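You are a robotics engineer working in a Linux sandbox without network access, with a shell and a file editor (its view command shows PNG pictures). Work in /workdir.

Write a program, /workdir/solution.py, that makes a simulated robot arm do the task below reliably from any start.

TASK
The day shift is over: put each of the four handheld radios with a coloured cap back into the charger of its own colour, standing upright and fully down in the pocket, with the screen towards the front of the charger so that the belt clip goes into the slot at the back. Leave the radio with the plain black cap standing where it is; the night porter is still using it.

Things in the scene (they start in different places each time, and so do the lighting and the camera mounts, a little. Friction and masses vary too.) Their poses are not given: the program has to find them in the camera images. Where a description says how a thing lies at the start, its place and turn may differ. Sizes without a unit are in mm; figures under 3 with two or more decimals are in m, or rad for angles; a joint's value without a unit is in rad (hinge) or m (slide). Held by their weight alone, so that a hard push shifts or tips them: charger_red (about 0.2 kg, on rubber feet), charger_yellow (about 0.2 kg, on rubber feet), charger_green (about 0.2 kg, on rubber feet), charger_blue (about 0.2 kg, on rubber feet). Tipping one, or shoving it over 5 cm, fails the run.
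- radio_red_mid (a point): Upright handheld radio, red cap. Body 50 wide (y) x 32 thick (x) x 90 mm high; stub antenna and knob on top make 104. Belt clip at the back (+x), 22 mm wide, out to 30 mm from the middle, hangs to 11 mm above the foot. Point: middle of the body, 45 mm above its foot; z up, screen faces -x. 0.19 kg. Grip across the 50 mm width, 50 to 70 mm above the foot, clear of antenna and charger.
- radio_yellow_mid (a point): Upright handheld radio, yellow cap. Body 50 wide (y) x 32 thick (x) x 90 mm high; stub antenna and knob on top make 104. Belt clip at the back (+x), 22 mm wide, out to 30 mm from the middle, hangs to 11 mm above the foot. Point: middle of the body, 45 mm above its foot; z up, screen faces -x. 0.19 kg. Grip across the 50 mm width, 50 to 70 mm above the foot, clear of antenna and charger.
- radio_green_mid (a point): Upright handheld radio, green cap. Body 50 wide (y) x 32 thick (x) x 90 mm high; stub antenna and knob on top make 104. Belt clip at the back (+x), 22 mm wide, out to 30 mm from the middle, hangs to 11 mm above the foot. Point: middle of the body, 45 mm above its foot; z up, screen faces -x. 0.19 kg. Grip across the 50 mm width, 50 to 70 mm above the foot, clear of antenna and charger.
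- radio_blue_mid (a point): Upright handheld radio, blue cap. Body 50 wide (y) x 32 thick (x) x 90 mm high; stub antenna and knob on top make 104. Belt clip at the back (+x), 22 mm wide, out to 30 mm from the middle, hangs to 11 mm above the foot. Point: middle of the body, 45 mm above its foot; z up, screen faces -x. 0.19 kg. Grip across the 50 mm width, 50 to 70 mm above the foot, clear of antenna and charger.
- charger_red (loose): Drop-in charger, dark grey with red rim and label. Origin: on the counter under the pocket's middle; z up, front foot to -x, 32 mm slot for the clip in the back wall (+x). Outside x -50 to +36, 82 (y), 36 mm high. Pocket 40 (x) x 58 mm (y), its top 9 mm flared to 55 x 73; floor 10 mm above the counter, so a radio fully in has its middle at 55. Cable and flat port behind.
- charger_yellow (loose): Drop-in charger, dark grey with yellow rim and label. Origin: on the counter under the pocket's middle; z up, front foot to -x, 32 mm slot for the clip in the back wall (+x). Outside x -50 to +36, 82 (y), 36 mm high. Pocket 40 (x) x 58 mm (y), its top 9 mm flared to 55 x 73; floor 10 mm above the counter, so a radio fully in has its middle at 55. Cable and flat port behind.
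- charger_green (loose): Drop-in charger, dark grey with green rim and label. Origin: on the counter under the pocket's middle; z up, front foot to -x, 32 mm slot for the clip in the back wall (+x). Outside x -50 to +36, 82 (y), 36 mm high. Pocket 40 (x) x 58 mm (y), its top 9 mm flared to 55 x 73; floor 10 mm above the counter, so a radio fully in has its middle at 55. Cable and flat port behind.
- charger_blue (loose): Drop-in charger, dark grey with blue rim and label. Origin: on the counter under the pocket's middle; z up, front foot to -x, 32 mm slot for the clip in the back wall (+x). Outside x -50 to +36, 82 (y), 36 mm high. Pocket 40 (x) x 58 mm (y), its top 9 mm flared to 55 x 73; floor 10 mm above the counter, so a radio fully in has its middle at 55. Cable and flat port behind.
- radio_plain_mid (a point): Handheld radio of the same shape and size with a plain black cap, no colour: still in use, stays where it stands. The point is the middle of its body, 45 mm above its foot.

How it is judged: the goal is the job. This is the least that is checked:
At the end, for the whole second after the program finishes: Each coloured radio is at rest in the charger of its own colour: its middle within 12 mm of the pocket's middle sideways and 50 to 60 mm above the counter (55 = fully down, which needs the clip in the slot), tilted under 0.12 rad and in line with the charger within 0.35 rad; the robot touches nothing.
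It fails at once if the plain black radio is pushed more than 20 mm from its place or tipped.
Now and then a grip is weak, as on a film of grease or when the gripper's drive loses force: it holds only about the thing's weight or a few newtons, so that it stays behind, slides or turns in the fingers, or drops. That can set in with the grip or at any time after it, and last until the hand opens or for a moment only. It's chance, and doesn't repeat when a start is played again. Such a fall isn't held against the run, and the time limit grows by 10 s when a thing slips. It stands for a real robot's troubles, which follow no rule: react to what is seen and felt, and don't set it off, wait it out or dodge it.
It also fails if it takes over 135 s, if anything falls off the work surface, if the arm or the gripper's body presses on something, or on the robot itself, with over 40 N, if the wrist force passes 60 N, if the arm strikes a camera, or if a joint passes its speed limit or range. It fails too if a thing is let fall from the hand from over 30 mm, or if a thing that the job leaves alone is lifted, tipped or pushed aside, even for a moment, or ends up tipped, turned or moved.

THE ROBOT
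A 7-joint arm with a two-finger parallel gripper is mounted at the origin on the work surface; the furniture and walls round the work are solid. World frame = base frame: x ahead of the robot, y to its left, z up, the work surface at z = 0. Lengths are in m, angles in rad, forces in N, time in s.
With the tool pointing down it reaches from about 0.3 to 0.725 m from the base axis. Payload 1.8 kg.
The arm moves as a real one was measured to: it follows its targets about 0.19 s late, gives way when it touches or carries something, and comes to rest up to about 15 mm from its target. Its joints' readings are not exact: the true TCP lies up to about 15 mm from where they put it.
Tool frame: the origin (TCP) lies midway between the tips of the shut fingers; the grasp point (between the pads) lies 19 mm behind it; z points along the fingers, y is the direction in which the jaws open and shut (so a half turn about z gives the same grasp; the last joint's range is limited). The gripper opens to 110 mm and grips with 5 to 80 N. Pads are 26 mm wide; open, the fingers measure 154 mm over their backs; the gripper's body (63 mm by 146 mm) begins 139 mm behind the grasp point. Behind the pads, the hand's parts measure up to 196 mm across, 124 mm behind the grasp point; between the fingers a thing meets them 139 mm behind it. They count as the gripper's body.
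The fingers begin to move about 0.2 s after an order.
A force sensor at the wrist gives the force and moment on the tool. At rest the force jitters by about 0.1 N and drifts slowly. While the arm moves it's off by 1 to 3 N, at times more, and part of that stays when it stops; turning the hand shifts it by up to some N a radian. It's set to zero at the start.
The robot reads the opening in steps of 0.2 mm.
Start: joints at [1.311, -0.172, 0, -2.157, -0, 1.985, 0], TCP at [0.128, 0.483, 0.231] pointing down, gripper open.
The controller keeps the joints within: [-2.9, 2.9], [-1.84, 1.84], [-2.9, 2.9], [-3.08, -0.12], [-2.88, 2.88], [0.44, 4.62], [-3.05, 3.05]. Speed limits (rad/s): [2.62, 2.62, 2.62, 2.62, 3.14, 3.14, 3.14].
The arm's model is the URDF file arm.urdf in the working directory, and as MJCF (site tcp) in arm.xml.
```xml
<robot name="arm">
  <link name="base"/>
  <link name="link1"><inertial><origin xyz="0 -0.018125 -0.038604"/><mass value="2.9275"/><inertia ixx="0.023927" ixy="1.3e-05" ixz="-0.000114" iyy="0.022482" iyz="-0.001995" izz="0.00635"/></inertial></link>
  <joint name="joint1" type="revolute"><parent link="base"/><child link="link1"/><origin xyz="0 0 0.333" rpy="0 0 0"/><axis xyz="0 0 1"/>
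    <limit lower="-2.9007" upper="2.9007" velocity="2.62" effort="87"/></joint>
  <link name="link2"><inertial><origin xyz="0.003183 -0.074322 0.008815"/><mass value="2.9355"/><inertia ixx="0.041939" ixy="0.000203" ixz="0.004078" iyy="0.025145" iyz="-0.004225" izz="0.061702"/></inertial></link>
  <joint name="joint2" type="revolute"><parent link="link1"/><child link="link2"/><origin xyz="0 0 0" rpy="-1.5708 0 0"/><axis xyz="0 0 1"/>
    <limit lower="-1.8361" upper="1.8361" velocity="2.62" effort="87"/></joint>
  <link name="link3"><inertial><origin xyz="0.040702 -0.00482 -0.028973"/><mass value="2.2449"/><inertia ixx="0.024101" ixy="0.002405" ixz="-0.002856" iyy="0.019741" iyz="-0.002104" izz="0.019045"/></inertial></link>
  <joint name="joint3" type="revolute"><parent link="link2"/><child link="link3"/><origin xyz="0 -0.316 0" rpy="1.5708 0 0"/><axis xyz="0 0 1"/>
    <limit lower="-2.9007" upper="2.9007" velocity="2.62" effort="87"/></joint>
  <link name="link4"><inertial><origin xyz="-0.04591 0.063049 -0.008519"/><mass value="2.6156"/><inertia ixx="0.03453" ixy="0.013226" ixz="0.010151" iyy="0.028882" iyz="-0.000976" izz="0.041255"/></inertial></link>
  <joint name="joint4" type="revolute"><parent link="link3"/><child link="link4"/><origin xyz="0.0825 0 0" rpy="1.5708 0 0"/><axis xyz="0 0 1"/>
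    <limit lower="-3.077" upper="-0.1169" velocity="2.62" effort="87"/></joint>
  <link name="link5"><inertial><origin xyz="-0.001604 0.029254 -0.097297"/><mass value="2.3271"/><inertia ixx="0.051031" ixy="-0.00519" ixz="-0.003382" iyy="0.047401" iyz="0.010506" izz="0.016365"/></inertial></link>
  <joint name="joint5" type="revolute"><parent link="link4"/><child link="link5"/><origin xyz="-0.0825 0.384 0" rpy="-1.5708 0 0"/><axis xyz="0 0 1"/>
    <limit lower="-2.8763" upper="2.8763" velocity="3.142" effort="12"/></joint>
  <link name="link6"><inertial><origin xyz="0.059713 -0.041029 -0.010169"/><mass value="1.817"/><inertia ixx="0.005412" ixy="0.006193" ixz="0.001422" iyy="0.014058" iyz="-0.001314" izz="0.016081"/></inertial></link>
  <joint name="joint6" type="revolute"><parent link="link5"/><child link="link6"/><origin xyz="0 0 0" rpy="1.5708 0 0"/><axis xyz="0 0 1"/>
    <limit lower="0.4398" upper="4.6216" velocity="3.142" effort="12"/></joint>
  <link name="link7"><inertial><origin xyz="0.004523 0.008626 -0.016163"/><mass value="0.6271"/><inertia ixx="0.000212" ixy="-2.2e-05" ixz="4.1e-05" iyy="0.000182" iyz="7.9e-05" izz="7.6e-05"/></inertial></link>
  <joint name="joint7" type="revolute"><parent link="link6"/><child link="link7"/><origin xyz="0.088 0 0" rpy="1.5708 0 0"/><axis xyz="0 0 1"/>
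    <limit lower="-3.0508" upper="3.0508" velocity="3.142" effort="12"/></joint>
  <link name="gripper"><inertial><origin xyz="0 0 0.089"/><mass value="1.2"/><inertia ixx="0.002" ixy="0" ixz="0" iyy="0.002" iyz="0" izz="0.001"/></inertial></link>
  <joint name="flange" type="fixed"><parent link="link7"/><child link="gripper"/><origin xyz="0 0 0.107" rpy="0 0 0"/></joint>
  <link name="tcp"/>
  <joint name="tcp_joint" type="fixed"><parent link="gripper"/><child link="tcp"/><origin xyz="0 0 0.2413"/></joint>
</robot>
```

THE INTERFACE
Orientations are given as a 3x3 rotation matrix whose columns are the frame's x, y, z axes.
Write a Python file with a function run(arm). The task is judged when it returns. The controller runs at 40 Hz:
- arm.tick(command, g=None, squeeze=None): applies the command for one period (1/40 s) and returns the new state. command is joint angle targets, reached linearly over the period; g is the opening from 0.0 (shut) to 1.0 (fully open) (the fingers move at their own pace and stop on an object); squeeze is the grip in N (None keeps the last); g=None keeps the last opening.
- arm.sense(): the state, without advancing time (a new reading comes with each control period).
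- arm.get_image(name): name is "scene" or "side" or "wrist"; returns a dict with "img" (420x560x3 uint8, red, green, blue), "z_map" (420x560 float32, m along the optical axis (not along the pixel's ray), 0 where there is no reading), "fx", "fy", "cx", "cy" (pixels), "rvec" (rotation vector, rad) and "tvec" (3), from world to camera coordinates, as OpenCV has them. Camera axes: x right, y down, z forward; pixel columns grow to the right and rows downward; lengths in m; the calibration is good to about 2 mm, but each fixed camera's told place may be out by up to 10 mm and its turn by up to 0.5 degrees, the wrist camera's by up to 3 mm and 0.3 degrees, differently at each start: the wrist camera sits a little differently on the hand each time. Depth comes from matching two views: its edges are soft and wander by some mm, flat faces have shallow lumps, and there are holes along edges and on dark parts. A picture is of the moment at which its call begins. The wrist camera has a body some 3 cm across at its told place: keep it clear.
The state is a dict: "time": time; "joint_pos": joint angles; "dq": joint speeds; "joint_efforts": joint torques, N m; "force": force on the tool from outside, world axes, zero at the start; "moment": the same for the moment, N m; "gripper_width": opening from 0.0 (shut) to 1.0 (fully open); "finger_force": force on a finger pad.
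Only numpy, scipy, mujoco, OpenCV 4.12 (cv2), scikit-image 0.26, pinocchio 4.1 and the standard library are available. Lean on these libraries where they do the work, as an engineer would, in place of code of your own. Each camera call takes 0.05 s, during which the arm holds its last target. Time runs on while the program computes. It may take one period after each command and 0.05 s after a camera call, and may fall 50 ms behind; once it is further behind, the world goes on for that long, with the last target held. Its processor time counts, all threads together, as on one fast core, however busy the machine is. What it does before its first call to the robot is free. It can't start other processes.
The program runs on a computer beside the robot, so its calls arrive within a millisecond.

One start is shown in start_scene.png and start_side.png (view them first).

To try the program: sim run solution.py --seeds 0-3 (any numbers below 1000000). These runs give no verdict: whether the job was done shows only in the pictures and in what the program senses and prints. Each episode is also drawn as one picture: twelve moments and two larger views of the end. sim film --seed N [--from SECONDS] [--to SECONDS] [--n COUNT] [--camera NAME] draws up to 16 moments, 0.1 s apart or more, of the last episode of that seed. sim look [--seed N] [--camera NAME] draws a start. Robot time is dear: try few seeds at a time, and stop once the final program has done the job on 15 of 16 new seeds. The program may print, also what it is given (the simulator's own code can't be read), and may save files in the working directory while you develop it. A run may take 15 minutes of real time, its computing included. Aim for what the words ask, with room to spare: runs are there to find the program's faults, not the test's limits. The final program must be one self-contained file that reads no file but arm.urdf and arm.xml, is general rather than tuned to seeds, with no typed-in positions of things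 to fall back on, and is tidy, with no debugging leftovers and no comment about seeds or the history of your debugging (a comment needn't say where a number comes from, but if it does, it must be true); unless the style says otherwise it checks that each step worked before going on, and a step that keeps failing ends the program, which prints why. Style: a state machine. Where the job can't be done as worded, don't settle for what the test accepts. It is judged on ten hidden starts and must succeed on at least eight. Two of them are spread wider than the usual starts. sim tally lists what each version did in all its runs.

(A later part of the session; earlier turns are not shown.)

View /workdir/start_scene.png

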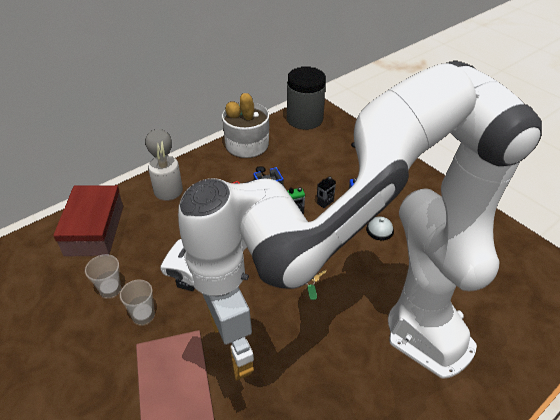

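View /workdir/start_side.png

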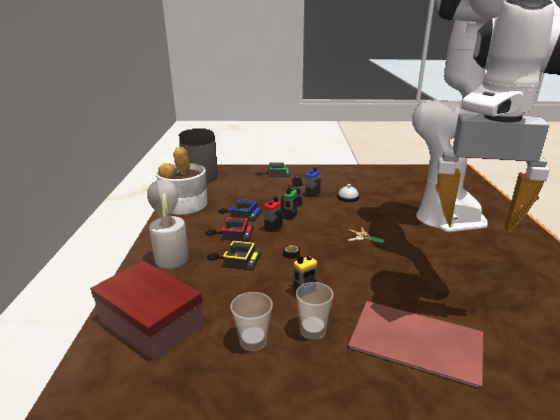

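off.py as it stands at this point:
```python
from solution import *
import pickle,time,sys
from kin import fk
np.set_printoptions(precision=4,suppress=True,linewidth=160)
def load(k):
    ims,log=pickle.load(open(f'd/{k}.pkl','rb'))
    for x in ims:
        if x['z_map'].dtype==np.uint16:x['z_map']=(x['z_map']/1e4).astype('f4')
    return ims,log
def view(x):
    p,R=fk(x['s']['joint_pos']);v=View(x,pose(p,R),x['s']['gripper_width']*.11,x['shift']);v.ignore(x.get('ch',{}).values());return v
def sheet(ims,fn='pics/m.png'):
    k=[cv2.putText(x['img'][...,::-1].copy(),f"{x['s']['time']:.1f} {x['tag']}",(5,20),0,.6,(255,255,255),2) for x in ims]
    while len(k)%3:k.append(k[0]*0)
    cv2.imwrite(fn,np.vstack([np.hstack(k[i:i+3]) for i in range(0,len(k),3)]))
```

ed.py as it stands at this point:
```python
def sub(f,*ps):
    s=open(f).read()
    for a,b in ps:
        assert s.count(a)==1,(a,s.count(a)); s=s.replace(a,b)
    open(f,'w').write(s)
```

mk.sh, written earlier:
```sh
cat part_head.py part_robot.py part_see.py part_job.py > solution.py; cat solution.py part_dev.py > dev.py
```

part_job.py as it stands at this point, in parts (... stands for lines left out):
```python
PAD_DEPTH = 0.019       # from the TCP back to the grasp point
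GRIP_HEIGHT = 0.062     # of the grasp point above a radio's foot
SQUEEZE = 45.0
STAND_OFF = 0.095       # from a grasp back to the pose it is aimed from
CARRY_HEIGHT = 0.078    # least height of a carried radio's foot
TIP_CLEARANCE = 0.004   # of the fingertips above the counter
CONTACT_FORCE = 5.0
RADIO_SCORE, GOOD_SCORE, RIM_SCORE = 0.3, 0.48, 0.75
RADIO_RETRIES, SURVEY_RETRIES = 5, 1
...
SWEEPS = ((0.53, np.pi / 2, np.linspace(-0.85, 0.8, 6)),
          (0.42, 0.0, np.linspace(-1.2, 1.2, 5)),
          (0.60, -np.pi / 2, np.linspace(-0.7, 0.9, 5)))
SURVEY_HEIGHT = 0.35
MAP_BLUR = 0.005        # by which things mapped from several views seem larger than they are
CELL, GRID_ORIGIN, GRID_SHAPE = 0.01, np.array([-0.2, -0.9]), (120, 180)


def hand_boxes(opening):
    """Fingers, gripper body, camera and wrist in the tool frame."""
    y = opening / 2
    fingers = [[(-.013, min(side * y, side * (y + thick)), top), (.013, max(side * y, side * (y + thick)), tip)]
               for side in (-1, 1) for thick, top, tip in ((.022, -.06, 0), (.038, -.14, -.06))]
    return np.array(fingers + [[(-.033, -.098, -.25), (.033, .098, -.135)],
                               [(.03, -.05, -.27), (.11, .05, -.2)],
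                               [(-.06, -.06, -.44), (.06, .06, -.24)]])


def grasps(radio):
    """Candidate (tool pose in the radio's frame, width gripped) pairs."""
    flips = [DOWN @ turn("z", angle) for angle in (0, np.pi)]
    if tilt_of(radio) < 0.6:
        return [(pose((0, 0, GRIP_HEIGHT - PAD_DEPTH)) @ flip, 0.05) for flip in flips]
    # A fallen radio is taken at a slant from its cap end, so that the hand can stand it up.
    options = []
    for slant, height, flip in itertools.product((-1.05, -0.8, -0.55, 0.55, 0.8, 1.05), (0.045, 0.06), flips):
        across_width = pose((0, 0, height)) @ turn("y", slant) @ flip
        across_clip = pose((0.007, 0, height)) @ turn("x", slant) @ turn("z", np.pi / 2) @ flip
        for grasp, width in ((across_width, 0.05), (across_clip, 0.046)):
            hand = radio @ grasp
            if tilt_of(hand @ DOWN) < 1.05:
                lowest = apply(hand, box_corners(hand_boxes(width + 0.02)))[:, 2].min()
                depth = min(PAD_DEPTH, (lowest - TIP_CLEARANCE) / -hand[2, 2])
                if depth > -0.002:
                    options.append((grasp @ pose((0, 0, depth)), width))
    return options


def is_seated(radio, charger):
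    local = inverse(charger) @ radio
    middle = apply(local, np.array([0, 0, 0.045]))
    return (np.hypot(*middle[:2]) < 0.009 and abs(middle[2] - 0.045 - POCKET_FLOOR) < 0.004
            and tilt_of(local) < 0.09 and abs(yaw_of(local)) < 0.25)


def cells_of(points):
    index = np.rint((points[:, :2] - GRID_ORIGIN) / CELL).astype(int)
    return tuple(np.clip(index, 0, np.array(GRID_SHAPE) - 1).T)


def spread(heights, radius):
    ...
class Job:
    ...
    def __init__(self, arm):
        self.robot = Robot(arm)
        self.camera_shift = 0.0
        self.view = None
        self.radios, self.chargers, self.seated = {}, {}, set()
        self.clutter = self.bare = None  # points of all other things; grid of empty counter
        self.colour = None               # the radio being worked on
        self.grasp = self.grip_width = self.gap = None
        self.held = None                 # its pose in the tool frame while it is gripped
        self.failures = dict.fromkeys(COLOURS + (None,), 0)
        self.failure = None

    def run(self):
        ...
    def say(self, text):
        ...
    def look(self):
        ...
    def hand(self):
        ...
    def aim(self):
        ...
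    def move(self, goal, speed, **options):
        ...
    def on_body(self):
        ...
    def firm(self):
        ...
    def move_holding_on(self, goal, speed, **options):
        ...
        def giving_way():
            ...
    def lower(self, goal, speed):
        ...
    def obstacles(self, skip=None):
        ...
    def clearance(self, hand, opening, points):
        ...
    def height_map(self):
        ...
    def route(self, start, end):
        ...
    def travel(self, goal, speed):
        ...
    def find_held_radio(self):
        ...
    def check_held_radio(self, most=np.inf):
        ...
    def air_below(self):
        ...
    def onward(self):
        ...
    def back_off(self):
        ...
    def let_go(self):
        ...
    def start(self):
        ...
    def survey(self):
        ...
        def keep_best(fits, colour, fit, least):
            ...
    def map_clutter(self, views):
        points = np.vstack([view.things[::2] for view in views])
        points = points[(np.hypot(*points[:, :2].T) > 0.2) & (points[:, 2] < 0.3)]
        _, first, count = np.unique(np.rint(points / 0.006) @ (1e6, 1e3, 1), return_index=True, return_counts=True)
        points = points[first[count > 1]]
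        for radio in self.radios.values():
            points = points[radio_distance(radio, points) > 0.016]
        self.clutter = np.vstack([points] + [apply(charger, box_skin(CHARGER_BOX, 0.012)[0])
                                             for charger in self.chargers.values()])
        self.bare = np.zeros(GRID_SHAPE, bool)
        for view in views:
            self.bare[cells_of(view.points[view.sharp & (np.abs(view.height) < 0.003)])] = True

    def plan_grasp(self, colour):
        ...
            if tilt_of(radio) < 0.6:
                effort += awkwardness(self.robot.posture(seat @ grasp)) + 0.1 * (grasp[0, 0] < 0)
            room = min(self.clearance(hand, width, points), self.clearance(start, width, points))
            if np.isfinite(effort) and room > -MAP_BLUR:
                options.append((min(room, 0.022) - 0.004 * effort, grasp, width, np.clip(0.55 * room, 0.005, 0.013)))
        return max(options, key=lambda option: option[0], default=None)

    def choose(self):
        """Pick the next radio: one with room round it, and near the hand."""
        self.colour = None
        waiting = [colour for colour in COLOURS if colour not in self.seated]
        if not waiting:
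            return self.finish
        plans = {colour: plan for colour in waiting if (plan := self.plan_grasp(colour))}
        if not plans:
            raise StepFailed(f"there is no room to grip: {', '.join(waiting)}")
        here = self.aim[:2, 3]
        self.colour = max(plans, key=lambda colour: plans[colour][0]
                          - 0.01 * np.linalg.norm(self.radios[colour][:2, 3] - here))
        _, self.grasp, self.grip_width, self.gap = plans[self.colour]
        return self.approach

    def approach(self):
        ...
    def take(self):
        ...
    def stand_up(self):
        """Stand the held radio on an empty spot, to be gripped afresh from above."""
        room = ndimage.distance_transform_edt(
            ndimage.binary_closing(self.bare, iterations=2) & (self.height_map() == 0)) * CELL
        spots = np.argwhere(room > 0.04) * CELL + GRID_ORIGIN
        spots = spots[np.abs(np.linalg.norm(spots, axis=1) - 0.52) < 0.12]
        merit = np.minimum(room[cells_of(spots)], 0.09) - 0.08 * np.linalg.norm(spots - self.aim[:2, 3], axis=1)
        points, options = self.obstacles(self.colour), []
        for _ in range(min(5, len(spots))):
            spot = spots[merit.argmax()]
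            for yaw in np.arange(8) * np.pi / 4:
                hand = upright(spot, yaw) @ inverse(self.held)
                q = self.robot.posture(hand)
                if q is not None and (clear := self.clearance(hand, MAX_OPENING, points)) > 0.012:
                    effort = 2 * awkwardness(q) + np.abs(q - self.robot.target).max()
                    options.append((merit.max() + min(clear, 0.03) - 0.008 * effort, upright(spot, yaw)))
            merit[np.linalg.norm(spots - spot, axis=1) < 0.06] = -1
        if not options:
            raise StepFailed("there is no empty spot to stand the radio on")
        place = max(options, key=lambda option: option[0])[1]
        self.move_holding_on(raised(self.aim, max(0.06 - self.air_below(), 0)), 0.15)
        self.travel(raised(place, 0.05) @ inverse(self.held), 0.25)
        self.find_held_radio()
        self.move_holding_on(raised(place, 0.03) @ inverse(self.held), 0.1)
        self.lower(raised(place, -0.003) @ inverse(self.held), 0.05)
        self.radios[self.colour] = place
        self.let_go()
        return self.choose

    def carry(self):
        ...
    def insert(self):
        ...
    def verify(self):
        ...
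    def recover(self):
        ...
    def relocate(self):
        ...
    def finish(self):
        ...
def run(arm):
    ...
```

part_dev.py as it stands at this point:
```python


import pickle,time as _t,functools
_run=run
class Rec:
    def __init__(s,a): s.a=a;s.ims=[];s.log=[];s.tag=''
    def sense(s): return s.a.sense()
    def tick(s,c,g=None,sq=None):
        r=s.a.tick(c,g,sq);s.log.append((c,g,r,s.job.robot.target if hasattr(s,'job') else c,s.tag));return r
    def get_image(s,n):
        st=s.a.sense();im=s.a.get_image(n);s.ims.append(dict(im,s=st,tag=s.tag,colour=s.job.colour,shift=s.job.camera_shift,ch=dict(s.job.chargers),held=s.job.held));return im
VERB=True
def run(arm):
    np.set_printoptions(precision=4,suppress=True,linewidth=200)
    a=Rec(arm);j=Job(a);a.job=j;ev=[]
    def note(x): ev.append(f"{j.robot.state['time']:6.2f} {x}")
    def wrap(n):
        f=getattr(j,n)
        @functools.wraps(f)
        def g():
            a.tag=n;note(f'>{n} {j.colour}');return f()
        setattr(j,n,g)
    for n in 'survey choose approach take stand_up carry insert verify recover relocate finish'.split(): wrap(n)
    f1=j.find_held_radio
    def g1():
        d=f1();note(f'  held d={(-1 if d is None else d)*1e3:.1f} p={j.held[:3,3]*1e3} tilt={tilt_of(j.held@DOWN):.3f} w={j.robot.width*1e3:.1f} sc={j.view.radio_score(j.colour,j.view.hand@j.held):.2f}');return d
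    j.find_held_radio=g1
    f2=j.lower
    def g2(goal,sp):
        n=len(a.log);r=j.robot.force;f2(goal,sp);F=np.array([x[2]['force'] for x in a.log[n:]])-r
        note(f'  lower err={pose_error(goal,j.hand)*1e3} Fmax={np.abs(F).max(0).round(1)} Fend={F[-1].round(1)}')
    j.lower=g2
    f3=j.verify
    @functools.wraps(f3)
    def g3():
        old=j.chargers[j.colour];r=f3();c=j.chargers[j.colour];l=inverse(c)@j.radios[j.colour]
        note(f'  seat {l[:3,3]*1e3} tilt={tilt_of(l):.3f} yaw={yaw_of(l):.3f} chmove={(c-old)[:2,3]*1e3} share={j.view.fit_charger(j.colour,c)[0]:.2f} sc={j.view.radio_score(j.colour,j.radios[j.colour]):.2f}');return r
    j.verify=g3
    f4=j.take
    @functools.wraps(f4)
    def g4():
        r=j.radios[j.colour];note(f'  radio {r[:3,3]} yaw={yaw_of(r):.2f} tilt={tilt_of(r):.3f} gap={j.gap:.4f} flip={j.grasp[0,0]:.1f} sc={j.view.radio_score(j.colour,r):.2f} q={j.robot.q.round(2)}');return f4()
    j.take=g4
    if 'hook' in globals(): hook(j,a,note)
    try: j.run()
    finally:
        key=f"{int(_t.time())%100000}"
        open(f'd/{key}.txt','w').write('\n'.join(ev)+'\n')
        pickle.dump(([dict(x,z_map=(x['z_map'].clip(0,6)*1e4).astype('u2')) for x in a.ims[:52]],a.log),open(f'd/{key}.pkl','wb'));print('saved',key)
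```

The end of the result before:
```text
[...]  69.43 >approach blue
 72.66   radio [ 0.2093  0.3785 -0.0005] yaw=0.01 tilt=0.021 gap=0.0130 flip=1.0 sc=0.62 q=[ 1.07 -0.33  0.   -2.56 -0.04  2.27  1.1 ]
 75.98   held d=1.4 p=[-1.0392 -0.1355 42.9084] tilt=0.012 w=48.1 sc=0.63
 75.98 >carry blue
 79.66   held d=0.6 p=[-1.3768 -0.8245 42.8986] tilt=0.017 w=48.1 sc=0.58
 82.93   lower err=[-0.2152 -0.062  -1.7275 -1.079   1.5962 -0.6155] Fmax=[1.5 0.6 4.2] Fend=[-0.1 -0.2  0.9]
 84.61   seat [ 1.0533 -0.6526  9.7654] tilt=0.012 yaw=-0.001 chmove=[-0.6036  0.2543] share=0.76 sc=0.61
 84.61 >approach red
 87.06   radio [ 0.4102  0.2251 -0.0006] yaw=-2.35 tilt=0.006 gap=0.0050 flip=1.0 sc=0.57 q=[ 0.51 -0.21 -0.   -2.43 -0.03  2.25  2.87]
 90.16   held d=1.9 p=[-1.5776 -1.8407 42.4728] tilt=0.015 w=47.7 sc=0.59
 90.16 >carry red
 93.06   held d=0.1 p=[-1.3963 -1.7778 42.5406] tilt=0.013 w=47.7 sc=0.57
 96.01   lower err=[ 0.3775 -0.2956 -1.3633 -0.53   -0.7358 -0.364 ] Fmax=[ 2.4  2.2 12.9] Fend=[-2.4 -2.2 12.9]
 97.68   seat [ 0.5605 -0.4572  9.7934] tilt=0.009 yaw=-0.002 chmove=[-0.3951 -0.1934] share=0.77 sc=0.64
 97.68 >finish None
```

```bash
cd /workdir; sim film --seed 7 --from 58 --to 70 --n 12 --camera side; cat > t5.py <<'E'
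from off import *
out=[]
for k in('15356','15352'):
    ims,log=load(k);V=[view(x) for x in ims if x['tag']=='survey'][:6]
    tot=np.zeros(GRID_SHAPE);n=np.zeros(GRID_SHAPE)
    for v in V:
        P=v.points[::2,::2][v.sharp[::2,::2]];c=cells_of(P);np.add.at(tot,c,np.abs(P[:,2]));np.add.at(n,c,1)
    m=tot/np.maximum(n,1);im=cv2.applyColorMap((np.clip(m/.004,0,1)*255).astype('u1'),cv2.COLORMAP_TURBO);im[n==0]=0
    out.append(cv2.resize(im[::-1,::-1],None,fx=6,fy=6,interpolation=0))
cv2.imwrite('pics/m2.png',np.vstack(out))
ims,log=load('15356');sheet([x for x in ims if x['tag']=='survey'][:6]+[x for x in ims if x['s']['time']>85][:3])
E
python3 t5.py
```

View /workdir/pics/m.png

View /workdir/pics/m2.png

```text
picture: /workdir/pics/part_1_7.png
```

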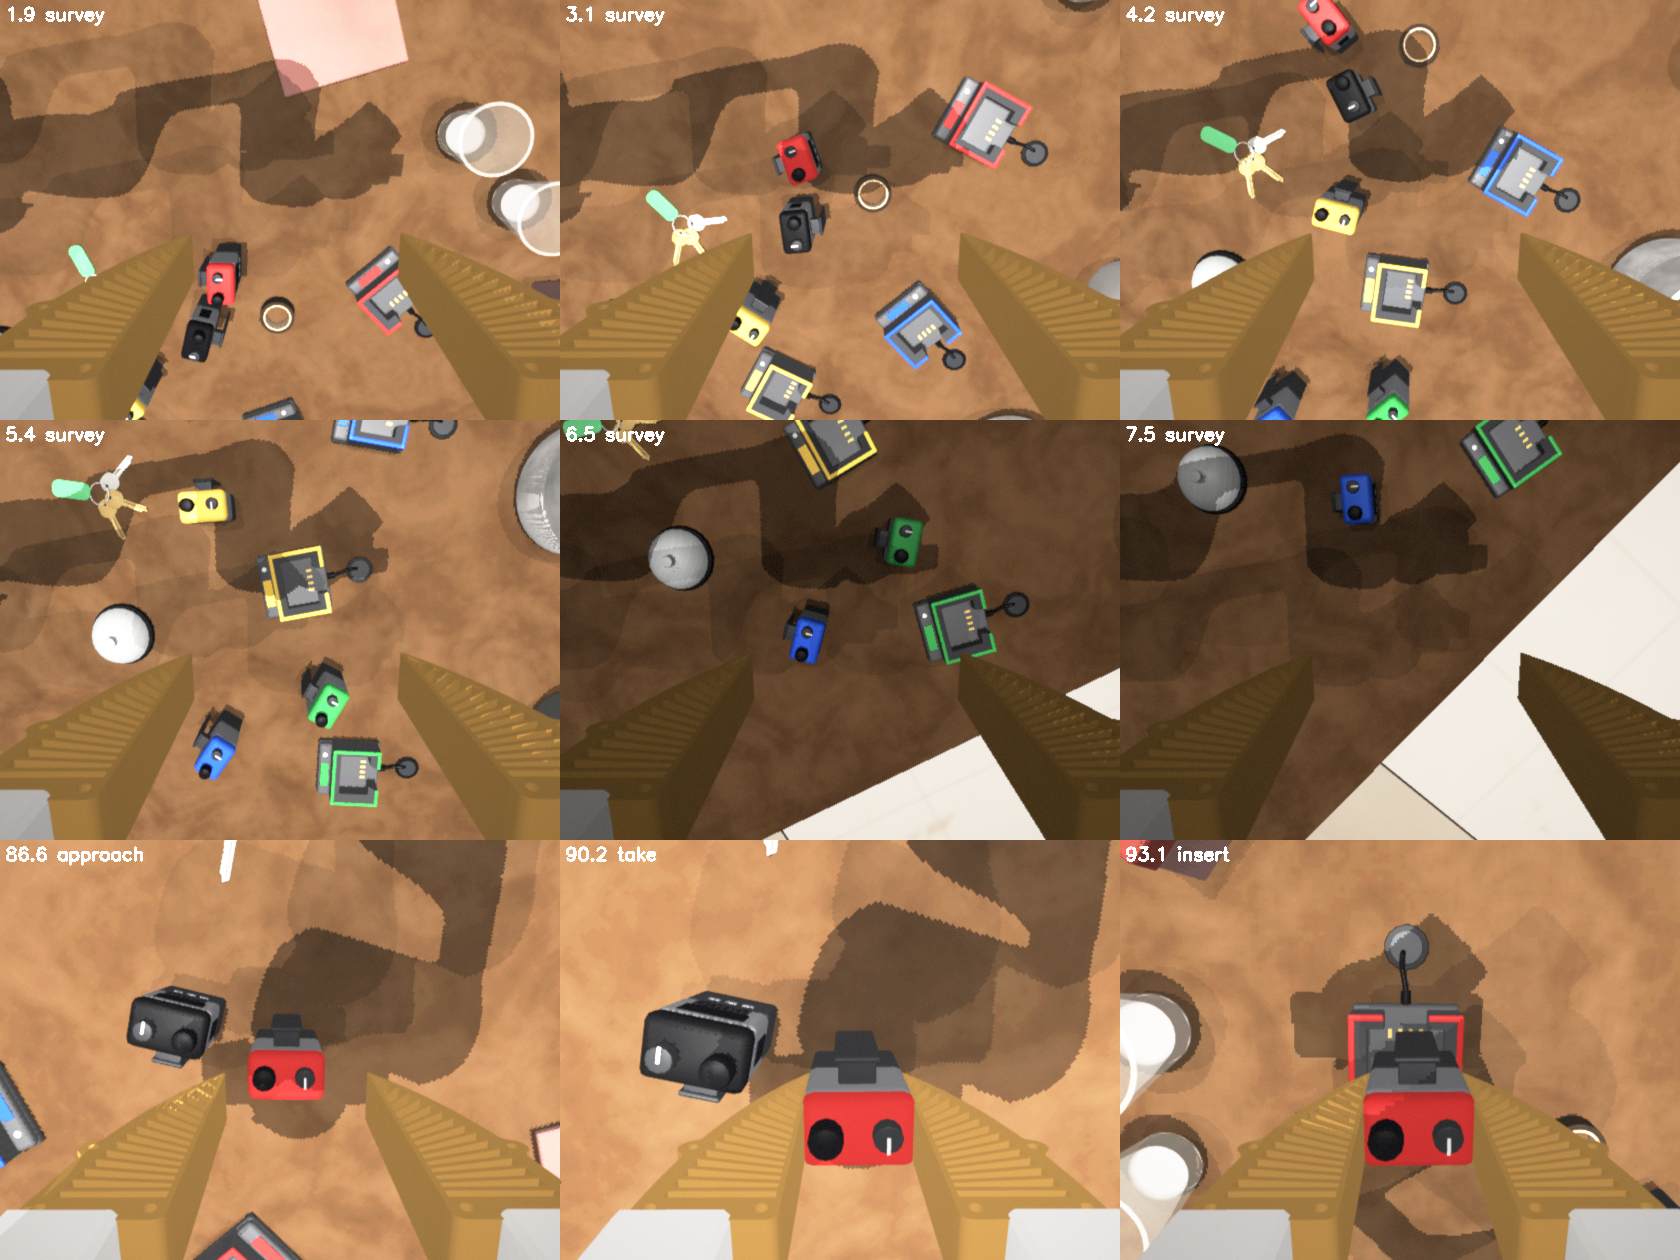

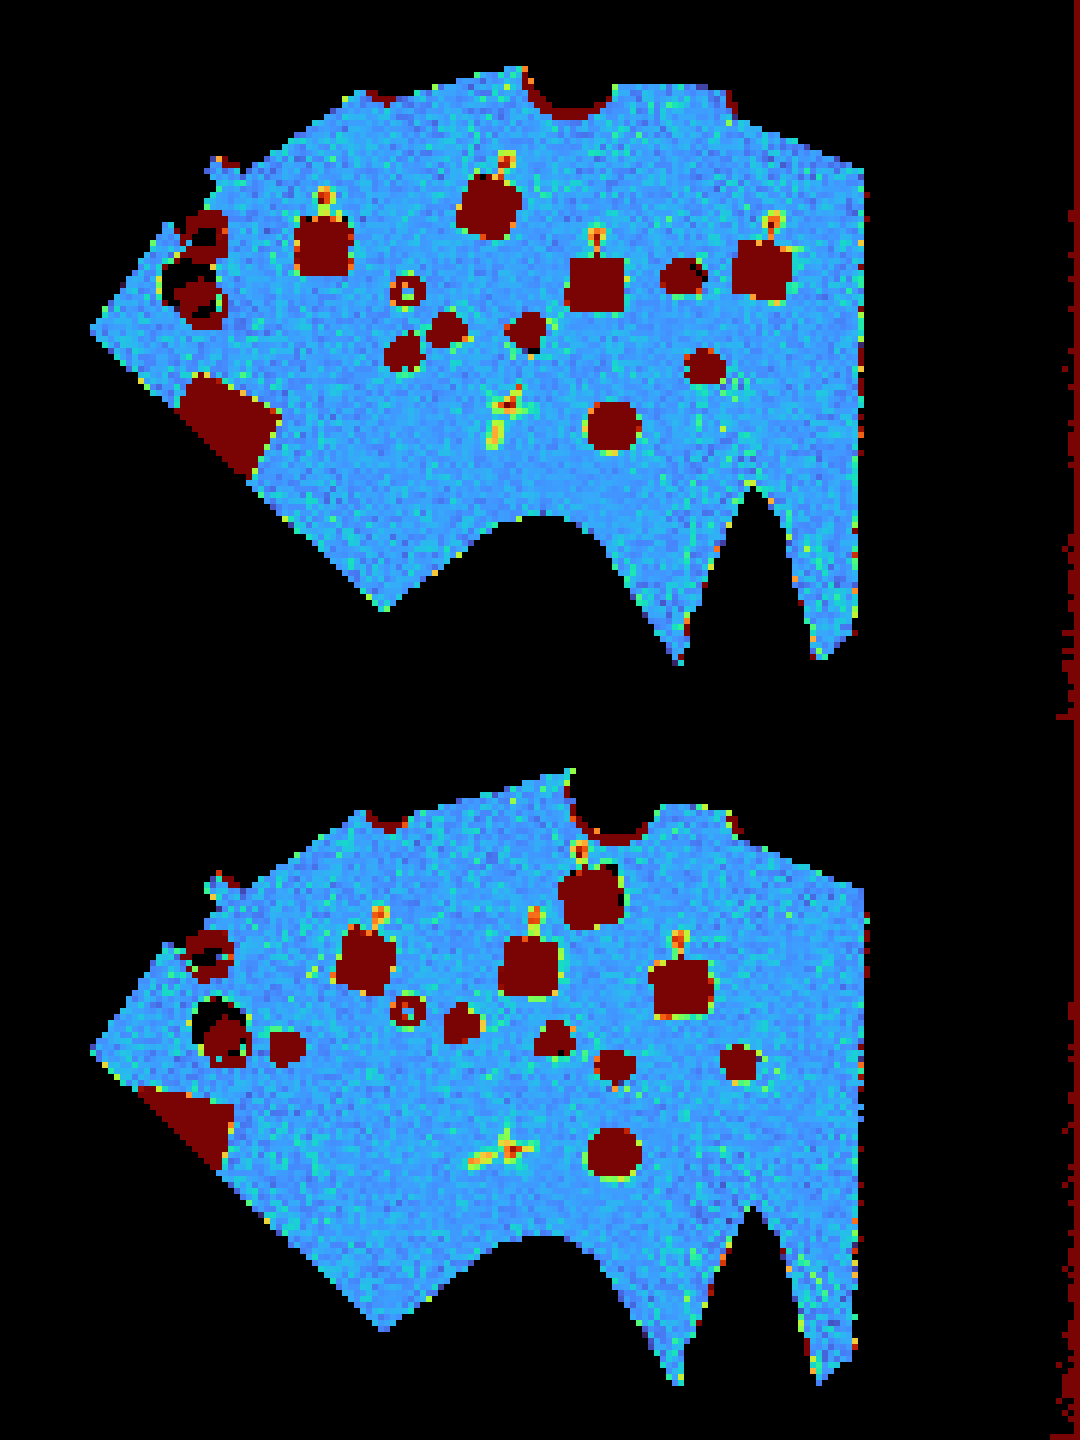

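```bash
cd /workdir; python3 - <<'E'
from ed import sub
s=open('part_job.py').read()
def between(a,b,new):
    global s
    i=s.index(a);j=s.index(b,i);s=s[:i]+new+s[j:]
between("def hand_boxes","def is_seated",'''def hand_boxes(opening):
    """Fingers, gripper body, camera and wrist in the tool frame."""
    inner = opening / 2
    left = np.array([[(-.013, inner, top), (.013, inner + thickness, bottom)] for thickness, top, bottom
                     in ((.022, -.055, 0), (.028, -.07, -.055), (.038, -.14, -.07))])
    right = np.sort(left * (1, -1, 1), axis=1)
    return np.vstack([left, right, [[(-.033, -.098, -.25), (.033, .098, -.135)],
                                    [(.03, -.05, -.27), (.11, .05, -.2)],
                                    [(-.06, -.06, -.44), (.06, .06, -.24)]]])


def is_fallen(radio):
    return tilt_of(radio) > 0.6


def grasps(radio):
    """Candidates: (tool pose in the radio's frame, width gripped, room it must gain to be preferred)."""
    flips = [DOWN @ turn("z", angle) for angle in (0, np.pi)]
    if not is_fallen(radio):
        return [(pose((shift, 0, GRIP_HEIGHT + rise - PAD_DEPTH)) @ flip, 0.05,
                 0.3 * (abs(shift) + rise) + 0.0004 * (flip[0, 0] < 0))
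                for rise, shift, flip in itertools.product((0, 0.007), (0, -0.007, 0.007), flips)]
    # A fallen radio is taken at a slant from its cap end, so that the hand can stand it up.
    options = []
    for slant, height, flip in itertools.product((-1.05, -0.8, -0.55, 0.55, 0.8, 1.05), (0.06, 0.045), flips):
        across_width = pose((0, 0, height)) @ turn("y", slant) @ flip
        across_clip = pose((0.007, 0, height)) @ turn("x", slant) @ turn("z", np.pi / 2) @ flip
        for grasp, width in ((across_width, 0.05), (across_clip, 0.046)):
            hand = radio @ grasp
            if tilt_of(hand @ DOWN) < 1.05:
                lowest = apply(hand, box_corners(hand_boxes(width + 0.02)))[:, 2].min()
                depth = min(PAD_DEPTH, (lowest - TIP_CLEARANCE) / -hand[2, 2])
                if depth > -0.002:
                    options.append((grasp @ pose((0, 0, depth)), width, 0.0))
    return options


''')
between("        self.bare = np.zeros(GRID","    def choose",'''        surface = np.vstack([view.points[::2, ::2][view.sharp[::2, ::2]] for view in views])
        total, samples = np.zeros((2, *GRID_SHAPE))
        np.add.at(total, cells_of(surface), np.abs(surface[:, 2]))
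        np.add.at(samples, cells_of(surface), 1)
        self.bare = ndimage.median_filter(total < 0.002 * samples, 3)
        unseen = np.argwhere(~ndimage.binary_dilation(samples > 0, iterations=3))[::3] * CELL + GRID_ORIGIN
        unseen = unseen[np.abs(np.linalg.norm(unseen, axis=1) - 0.8) < 0.15]
        self.unseen = np.vstack([np.c_[unseen, np.full(len(unseen), z)] for z in (0.1, 0.2)])

    def plan_grasp(self, colour):
        """The best (merit, grasp, width, gap beside each pad) for a radio, or None."""
        radio, points = self.radios[colour], self.obstacles(colour)
        if is_fallen(radio):
            points = np.vstack([points, self.unseen])
        best = None
        for grasp, width, handicap in grasps(radio):
            poses = [radio @ grasp, radio @ grasp @ pose((0, 0, -STAND_OFF))]
            room = min(self.clearance(hand, width, points) for hand in poses)
            merit = min(room, 0.022) - handicap
            if room < -MAP_BLUR or (best and merit <= best[0]):
                continue
            if not is_fallen(radio):
                poses.append(raised(self.chargers[colour], POCKET_FLOOR) @ grasp)
            merit -= 0.003 * sum(awkwardness(self.robot.posture(hand)) for hand in poses)
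            if merit > (best[0] if best else -np.inf):
                best = (merit, grasp, width, np.clip(0.55 * room, 0.005, 0.013))
        return best

''')
open('part_job.py','w').write(s)
sub('part_job.py',
('''        room = ndimage.distance_transform_edt(
            ndimage.binary_closing(self.bare, iterations=2) & (self.height_map() == 0)) * CELL
''','''        room = ndimage.distance_transform_edt(self.bare & (self.height_map() == 0)) * CELL
'''),
("points, options = self.obstacles(self.colour), []","points, options = np.vstack([self.obstacles(self.colour), self.unseen]), []"),
("        self.clutter = self.bare = None  # points of all other things; grid of empty counter\n","        self.clutter = None              # points on everything but the coloured radios\n        self.unseen = None               # points in the outer space that the survey did not cover\n        self.bare = None                 # grid of the empty counter\n"))
sub('part_dev.py',("    try: j.run()\n","    fx=[arm.get_image(n) for n in('side','scene')]\n    try:\n        j.run();fx+=[arm.get_image(n) for n in('side','scene')];cv2.imwrite(f'd/fx_{int(_t.time())%100000}.png',np.hstack([x['img'][...,::-1] for x in fx]))\n"))
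E
sh mk.sh; mv d/*.txt old; rm d/1[45]*.pkl.x 2>/dev/null; sim run dev.py --seeds 10-15; tail -n 100 d/*.txt | grep -v '>take\|>verify\|>insert\|>choose\|>carry\|lower\|held d=[012]\.'
```

View /workdir/pics/part_1_7.png

```text
seed 10: ran (73.13 s, 0.93 s of it while the program computed)
  peaks (forces smoothed over 0.04 s; joint_speed as a share of its limit): {'wrist_N': 7.04, 'joint_speed': 0.65}
  printed:
      19.7 s  the blue radio is in its charger
      32.9 s  the yellow radio is in its charger
      46.5 s  the green radio is in its charger
      50.3 s  take (red): the grip gave way
      56.4 s  take (red): the grip gave way
      70.6 s  the red radio is in its charger
      71.7 s  all four radios are in their chargers
    saved 15497
seed 11: ran (65.08 s, 1.06 s of it while the program computed)
  peaks (forces smoothed over 0.04 s; joint_speed as a share of its limit): {'wrist_N': 3.4, 'joint_speed': 0.65}
  printed:
      21.8 s  the blue radio is in its charger
      34.4 s  the yellow radio is in its charger
      47.9 s  the red radio is in its charger
      62.5 s  the green radio is in its charger
      63.6 s  all four radios are in their chargers
    saved 15491
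seed 12: ran (72.23 s, 0.85 s of it while the program computed)
  peaks (forces smoothed over 0.04 s; joint_speed as a share of its limit): {'wrist_N': 5.31, 'joint_speed': 0.65}
  printed:
      23.6 s  the yellow radio is in its charger
      37.3 s  the red radio is in its charger
      42.4 s  take (blue): the grip gave way
      56.7 s  the blue radio is in its charger
      69.6 s  the green radio is in its charger
      70.7 s  all four radios are in their chargers
    saved 15495
seed 13: ran (71.32 s, 1.04 s of it while the program computed)
  peaks (forces smoothed over 0.04 s; joint_speed as a share of its limit): {'wrist_N': 4.18, 'joint_speed': 0.65}
  printed:
      20.6 s  the red radio is in its charger
      25.2 s  take (green): the grip gave way
      40.9 s  the blue radio is in its charger
      49.2 s  insert (yellow): the grip gave way
      55.2 s  the yellow radio is in its charger
      68.9 s  the green radio is in its charger
      69.8 s  all four radios are in their chargers
    saved 15498
seed 14: ran (63.93 s, 0.98 s of it while the program computed)
  peaks (forces smoothed over 0.04 s; joint_speed as a share of its limit): {'wrist_N': 4.63, 'joint_speed': 0.65}
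  printed:
      22.3 s  the blue radio is in its charger
      35.7 s  the green radio is in its charger
      48.3 s  the red radio is in its charger
      61.4 s  the yellow radio is in its charger
      62.5 s  all four radios are in their chargers
    saved 15538
seed 15: ran (65.33 s, 0.7 s of it while the program computed)
  peaks (forces smoothed over 0.04 s; joint_speed as a share of its limit): {'wrist_N': 3.76, 'joint_speed': 0.65}
  printed:
      21.3 s  the yellow radio is in its charger
      34.1 s  the green radio is in its charger
      48.1 s  the blue radio is in its charger
      62.8 s  the red radio is in its charger
      63.9 s  all four radios are in their chargers
    saved 15547
seed 10 drawn, picture: /workdir/pics/film_19_10.png
seed 11 drawn, picture: /workdir/pics/film_19_11.png
seed 12 drawn, picture: /workdir/pics/film_19_12.png
seed 13 drawn, picture: /workdir/pics/film_19_13.png
seed 14 drawn, picture: /workdir/pics/film_19_14.png
seed 15 drawn, picture: /workdir/pics/film_19_15.png
6 run
==> d/15491.txt <==
  0.12 >survey None
  7.68 >approach blue
 11.00   radio [ 0.4952 -0.1928 -0.0002] yaw=-2.16 tilt=0.010 gap=0.0130 flip=1.0 sc=0.67 q=[-0.36 -0.01  0.01 -2.21 -0.04  2.22  1.83]
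 21.77   seat [ 0.1377  0.9235 10.125 ] tilt=0.020 yaw=-0.015 chmove=[-0.5086  0.0097] share=0.75 sc=0.64
 21.77 >approach yellow
 23.74   radio [ 0.4816 -0.1051 -0.0001] yaw=0.14 tilt=0.004 gap=0.0130 flip=1.0 sc=0.58 q=[-0.22 -0.13  0.01 -2.36 -0.02  2.24 -0.32]
 34.37   seat [ 0.7275 -0.3004 10.1517] tilt=0.015 yaw=-0.022 chmove=[-0.6099  0.1413] share=0.77 sc=0.65
 34.37 >approach red
 36.83   radio [ 0.516   0.0964 -0.0001] yaw=-1.74 tilt=0.013 gap=0.0120 flip=1.0 sc=0.63 q=[ 0.19 -0.05  0.   -2.26 -0.03  2.24  1.97]
 47.93   seat [ 1.3999  0.1428 10.1145] tilt=0.017 yaw=-0.007 chmove=[-0.6946 -0.1889] share=0.75 sc=0.59
 47.93 >approach green
 50.81   radio [ 0.3773 -0.2337 -0.0002] yaw=2.56 tilt=0.005 gap=0.0130 flip=-1.0 sc=0.60 q=[-0.58 -0.28  0.04 -2.51  0.01  2.26  0.03]
 62.51   seat [ 0.8247 -0.4483 10.2953] tilt=0.017 yaw=-0.032 chmove=[-0.3918 -0.3148] share=0.89 sc=0.62
 62.51 >finish None

==> d/15495.txt <==
  0.12 >survey None
  7.67 >approach yellow
 11.42   radio [ 0.353  -0.2823 -0.0004] yaw=2.94 tilt=0.004 gap=0.0130 flip=1.0 sc=0.63 q=[-0.64 -0.26 -0.02 -2.48 -0.05  2.25  2.71]
 23.62   seat [0.6329 0.1584 9.8987] tilt=0.010 yaw=0.021 chmove=[-0.567  -0.2719] share=0.75 sc=0.63
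 23.62 >approach red
 25.32   radio [ 0.4398  0.3367 -0.0004] yaw=-0.59 tilt=0.008 gap=0.0130 flip=1.0 sc=0.64 q=[ 0.65  0.02  0.   -2.16 -0.01  2.22  1.25]
 37.27   seat [-1.3486 -0.6945  9.8731] tilt=0.007 yaw=0.003 chmove=[-0.4516  0.5393] share=0.77 sc=0.64
 37.27 >approach blue
 40.03   radio [ 0.5145  0.085  -0.0004] yaw=-2.38 tilt=0.005 gap=0.0130 flip=1.0 sc=0.62 q=[ 0.17 -0.05  0.   -2.26 -0.01  2.24  2.57]
 42.43 >recover blue
 44.58 >relocate blue
 44.61 >approach blue
 45.54   radio [ 0.5151  0.084  -0.0005] yaw=-2.38 tilt=0.009 gap=0.0130 flip=1.0 sc=0.68 q=[ 0.16 -0.06  0.01 -2.27 -0.02  2.24  2.56]
 56.67   seat [0.2042 0.6373 9.8717] tilt=0.008 yaw=0.015 chmove=[-0.6137  0.039 ] share=0.76 sc=0.60
 56.67 >approach green
 58.99   radio [ 0.4211  0.124  -0.0005] yaw=-1.96 tilt=0.004 gap=0.0130 flip=1.0 sc=0.63 q=[ 0.29 -0.3   0.   -2.52 -0.01  2.26  2.27]
 69.62   seat [-0.3202  0.5924 10.0149] tilt=0.017 yaw=0.014 chmove=[-0.4766  0.1231] share=0.76 sc=0.60
 69.62 >finish None

==> d/15497.txt <==
  0.12 >survey None
  7.67 >approach blue
  9.62   radio [ 0.3022 -0.3635  0.    ] yaw=0.07 tilt=0.006 gap=0.0130 flip=1.0 sc=0.63 q=[-0.88 -0.19  0.   -2.42  0.    2.26 -0.94]
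 19.69   seat [-0.8957  0.5807 10.5071] tilt=0.006 yaw=0.003 chmove=[-0.5732 -0.1743] share=0.76 sc=0.59
 19.69 >approach yellow
 22.12   radio [ 0.4362 -0.2367  0.0001] yaw=2.02 tilt=0.005 gap=0.0130 flip=1.0 sc=0.61 q=[-0.48 -0.11 -0.01 -2.34 -0.04  2.25 -2.51]
 32.92   seat [ 2.2114 -0.4693 10.7098] tilt=0.006 yaw=-0.012 chmove=[-0.4919 -0.2845] share=0.77 sc=0.60
 32.92 >approach green
 34.66   radio [0.3459 0.2642 0.0003] yaw=0.59 tilt=0.008 gap=0.0130 flip=1.0 sc=0.60 q=[ 0.66 -0.32  0.   -2.56 -0.01  2.27  0.07]
 46.53   seat [ 0.8196 -0.5428 10.5789] tilt=0.016 yaw=0.040 chmove=[-0.6401 -0.1359] share=0.75 sc=0.63
 46.53 >approach red
 48.03   radio [ 0.4931 -0.0969  0.0002] yaw=0.33 tilt=0.004 gap=0.0130 flip=1.0 sc=0.64 q=[-0.19 -0.1   0.   -2.33 -0.02  2.25 -0.5 ]
 50.31 >recover red
 52.63 >relocate red
 52.66 >approach red
 53.53   radio [ 0.4938 -0.0959  0.0002] yaw=0.32 tilt=0.003 gap=0.0130 flip=1.0 sc=0.64 q=[-0.19 -0.09  0.   -2.32 -0.02  2.24 -0.49]
 56.43 >recover red
 56.63   held d=3.8 p=[ 0.1374 -1.4953 44.9148] tilt=0.036 w=47.6 sc=0.61
 58.96 >relocate red
 58.98 >approach red
 59.92   radio [ 0.4941 -0.0945  0.0003] yaw=0.30 tilt=0.015 gap=0.0130 flip=1.0 sc=0.62 q=[-0.2  -0.09 -0.   -2.32  0.01  2.24 -0.5 ]
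 70.57   seat [ 0.0262  0.6774 10.5842] tilt=0.011 yaw=0.024 chmove=[-0.6982  0.1578] share=0.75 sc=0.60
 70.57 >finish None

==> d/15498.txt <==
  0.12 >survey None
  7.60 >approach red
  9.90   radio [ 0.3852 -0.3161 -0.0005] yaw=2.42 tilt=0.010 gap=0.0130 flip=-1.0 sc=0.55 q=[-0.67 -0.11 -0.   -2.32 -0.05  2.24  0.07]
 20.65   seat [-0.7482  0.4549  9.8189] tilt=0.012 yaw=0.001 chmove=[-0.3906 -0.063 ] share=0.88 sc=0.69
 20.65 >approach green
 23.11   radio [ 0.4623 -0.1971 -0.0006] yaw=3.00 tilt=0.004 gap=0.0130 flip=1.0 sc=0.68 q=[-0.39 -0.1  -0.01 -2.31 -0.01  2.23  2.88]
 25.16 >recover green
 27.31 >relocate green
 27.33 >approach blue
 30.34   radio [ 0.4704  0.0318 -0.0005] yaw=0.48 tilt=0.010 gap=0.0130 flip=1.0 sc=0.61 q=[ 0.09 -0.2  -0.01 -2.44 -0.03  2.27 -0.39]
 40.92   seat [0.2502 0.6101 9.8247] tilt=0.011 yaw=0.020 chmove=[-0.4826  0.1977] share=0.77 sc=0.59
 40.92 >approach yellow
 43.02   radio [ 0.3962  0.2271 -0.0005] yaw=1.19 tilt=0.006 gap=0.0130 flip=1.0 sc=0.63 q=[ 0.53 -0.24  0.   -2.47 -0.03  2.25 -0.65]
 49.17 >recover yellow
 55.22   seat [ 1.1486 -0.1912  9.8468] tilt=0.009 yaw=-0.012 chmove=[-0.5633 -0.2278] share=0.77 sc=0.61
 55.22 >approach green
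 57.73   radio [ 0.462  -0.1997 -0.0005] yaw=3.00 tilt=0.012 gap=0.0130 flip=1.0 sc=0.67 q=[-0.41 -0.1   0.01 -2.31 -0.    2.23  2.91]
 68.91   seat [0.8498 0.2354 9.7717] tilt=0.016 yaw=-0.005 chmove=[-0.7384 -0.3105] share=0.77 sc=0.67
 68.91 >finish None

==> d/15538.txt <==
  0.12 >survey None
  7.59 >approach blue
  9.63   radio [ 0.3949 -0.2286 -0.0001] yaw=0.63 tilt=0.004 gap=0.0130 flip=1.0 sc=0.62 q=[-0.51 -0.25 -0.01 -2.48 -0.02  2.26 -1.13]
 22.31   seat [ 0.7743 -1.3947 10.1744] tilt=0.008 yaw=-0.041 chmove=[-0.5903 -0.3807] share=0.77 sc=0.58
 22.31 >approach green
 24.64   radio [ 0.4503  0.3519 -0.0002] yaw=1.37 tilt=0.003 gap=0.0130 flip=1.0 sc=0.67 q=[ 0.67  0.09  0.   -2.08 -0.01  2.2  -0.68]
 27.74   held d=3.6 p=[ 2.2009 -1.6258 41.8827] tilt=0.006 w=47.7 sc=0.62
 35.69   seat [-0.5166 -1.1443 10.2047] tilt=0.008 yaw=-0.014 chmove=[-0.4341 -0.018 ] share=0.78 sc=0.57
 35.69 >approach red
 37.77   radio [ 0.4601 -0.1023 -0.0001] yaw=-1.67 tilt=0.008 gap=0.0130 flip=1.0 sc=0.46 q=[-0.22 -0.2   0.01 -2.44 -0.02  2.27  1.47]
 48.27   seat [ 0.388  -0.2247 10.3093] tilt=0.009 yaw=-0.021 chmove=[-0.876  -0.0091] share=0.66 sc=0.43
 48.27 >approach yellow
 50.38   radio [ 0.3348 -0.3463 -0.0001] yaw=2.34 tilt=0.020 gap=0.0130 flip=-1.0 sc=0.68 q=[-0.81 -0.15  0.03 -2.37  0.    2.23  0.02]
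 61.43   seat [-0.3307 -0.5    10.1849] tilt=0.015 yaw=-0.019 chmove=[-0.5156  0.1126] share=0.89 sc=0.62
 61.43 >finish None

==> d/15547.txt <==
  0.12 >survey None
  7.56 >approach yellow
  9.56   radio [ 0.4123 -0.2225 -0.0002] yaw=0.07 tilt=0.005 gap=0.0130 flip=1.0 sc=0.68 q=[-0.49 -0.21 -0.   -2.43 -0.02  2.24 -0.55]
 21.26   seat [ 0.2134 -1.5657 10.1649] tilt=0.012 yaw=-0.011 chmove=[-0.744  -0.0819] share=0.73 sc=0.59
 21.26 >approach green
 23.78   radio [ 0.5477  0.0287 -0.0002] yaw=2.36 tilt=0.004 gap=0.0130 flip=1.0 sc=0.60 q=[ 0.06  0.01 -0.   -2.18 -0.01  2.22 -2.31]
 34.08   seat [ 0.7324 -0.1943 10.189 ] tilt=0.014 yaw=-0.000 chmove=[-0.6593 -0.2162] share=0.75 sc=0.68
 34.08 >approach blue
 35.77   radio [ 0.5288 -0.2471 -0.0002] yaw=-0.07 tilt=0.004 gap=0.0130 flip=1.0 sc=0.61 q=[-0.44  0.13  0.   -2.03 -0.01  2.18 -0.36]
 48.07   seat [ 0.7021 -1.8196 10.177 ] tilt=0.008 yaw=-0.022 chmove=[-0.742  -0.5906] share=0.77 sc=0.61
 48.07 >approach red
 49.97   radio [ 0.3784  0.2497 -0.0003] yaw=0.41 tilt=0.011 gap=0.0130 flip=1.0 sc=0.56 q=[ 0.58 -0.27  0.01 -2.5   0.01  2.26  0.17]
 62.77   seat [-0.133   1.3978 10.1563] tilt=0.012 yaw=0.011 chmove=[-0.3395  0.409 ] share=0.76 sc=0.55
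 62.77 >finish None
```

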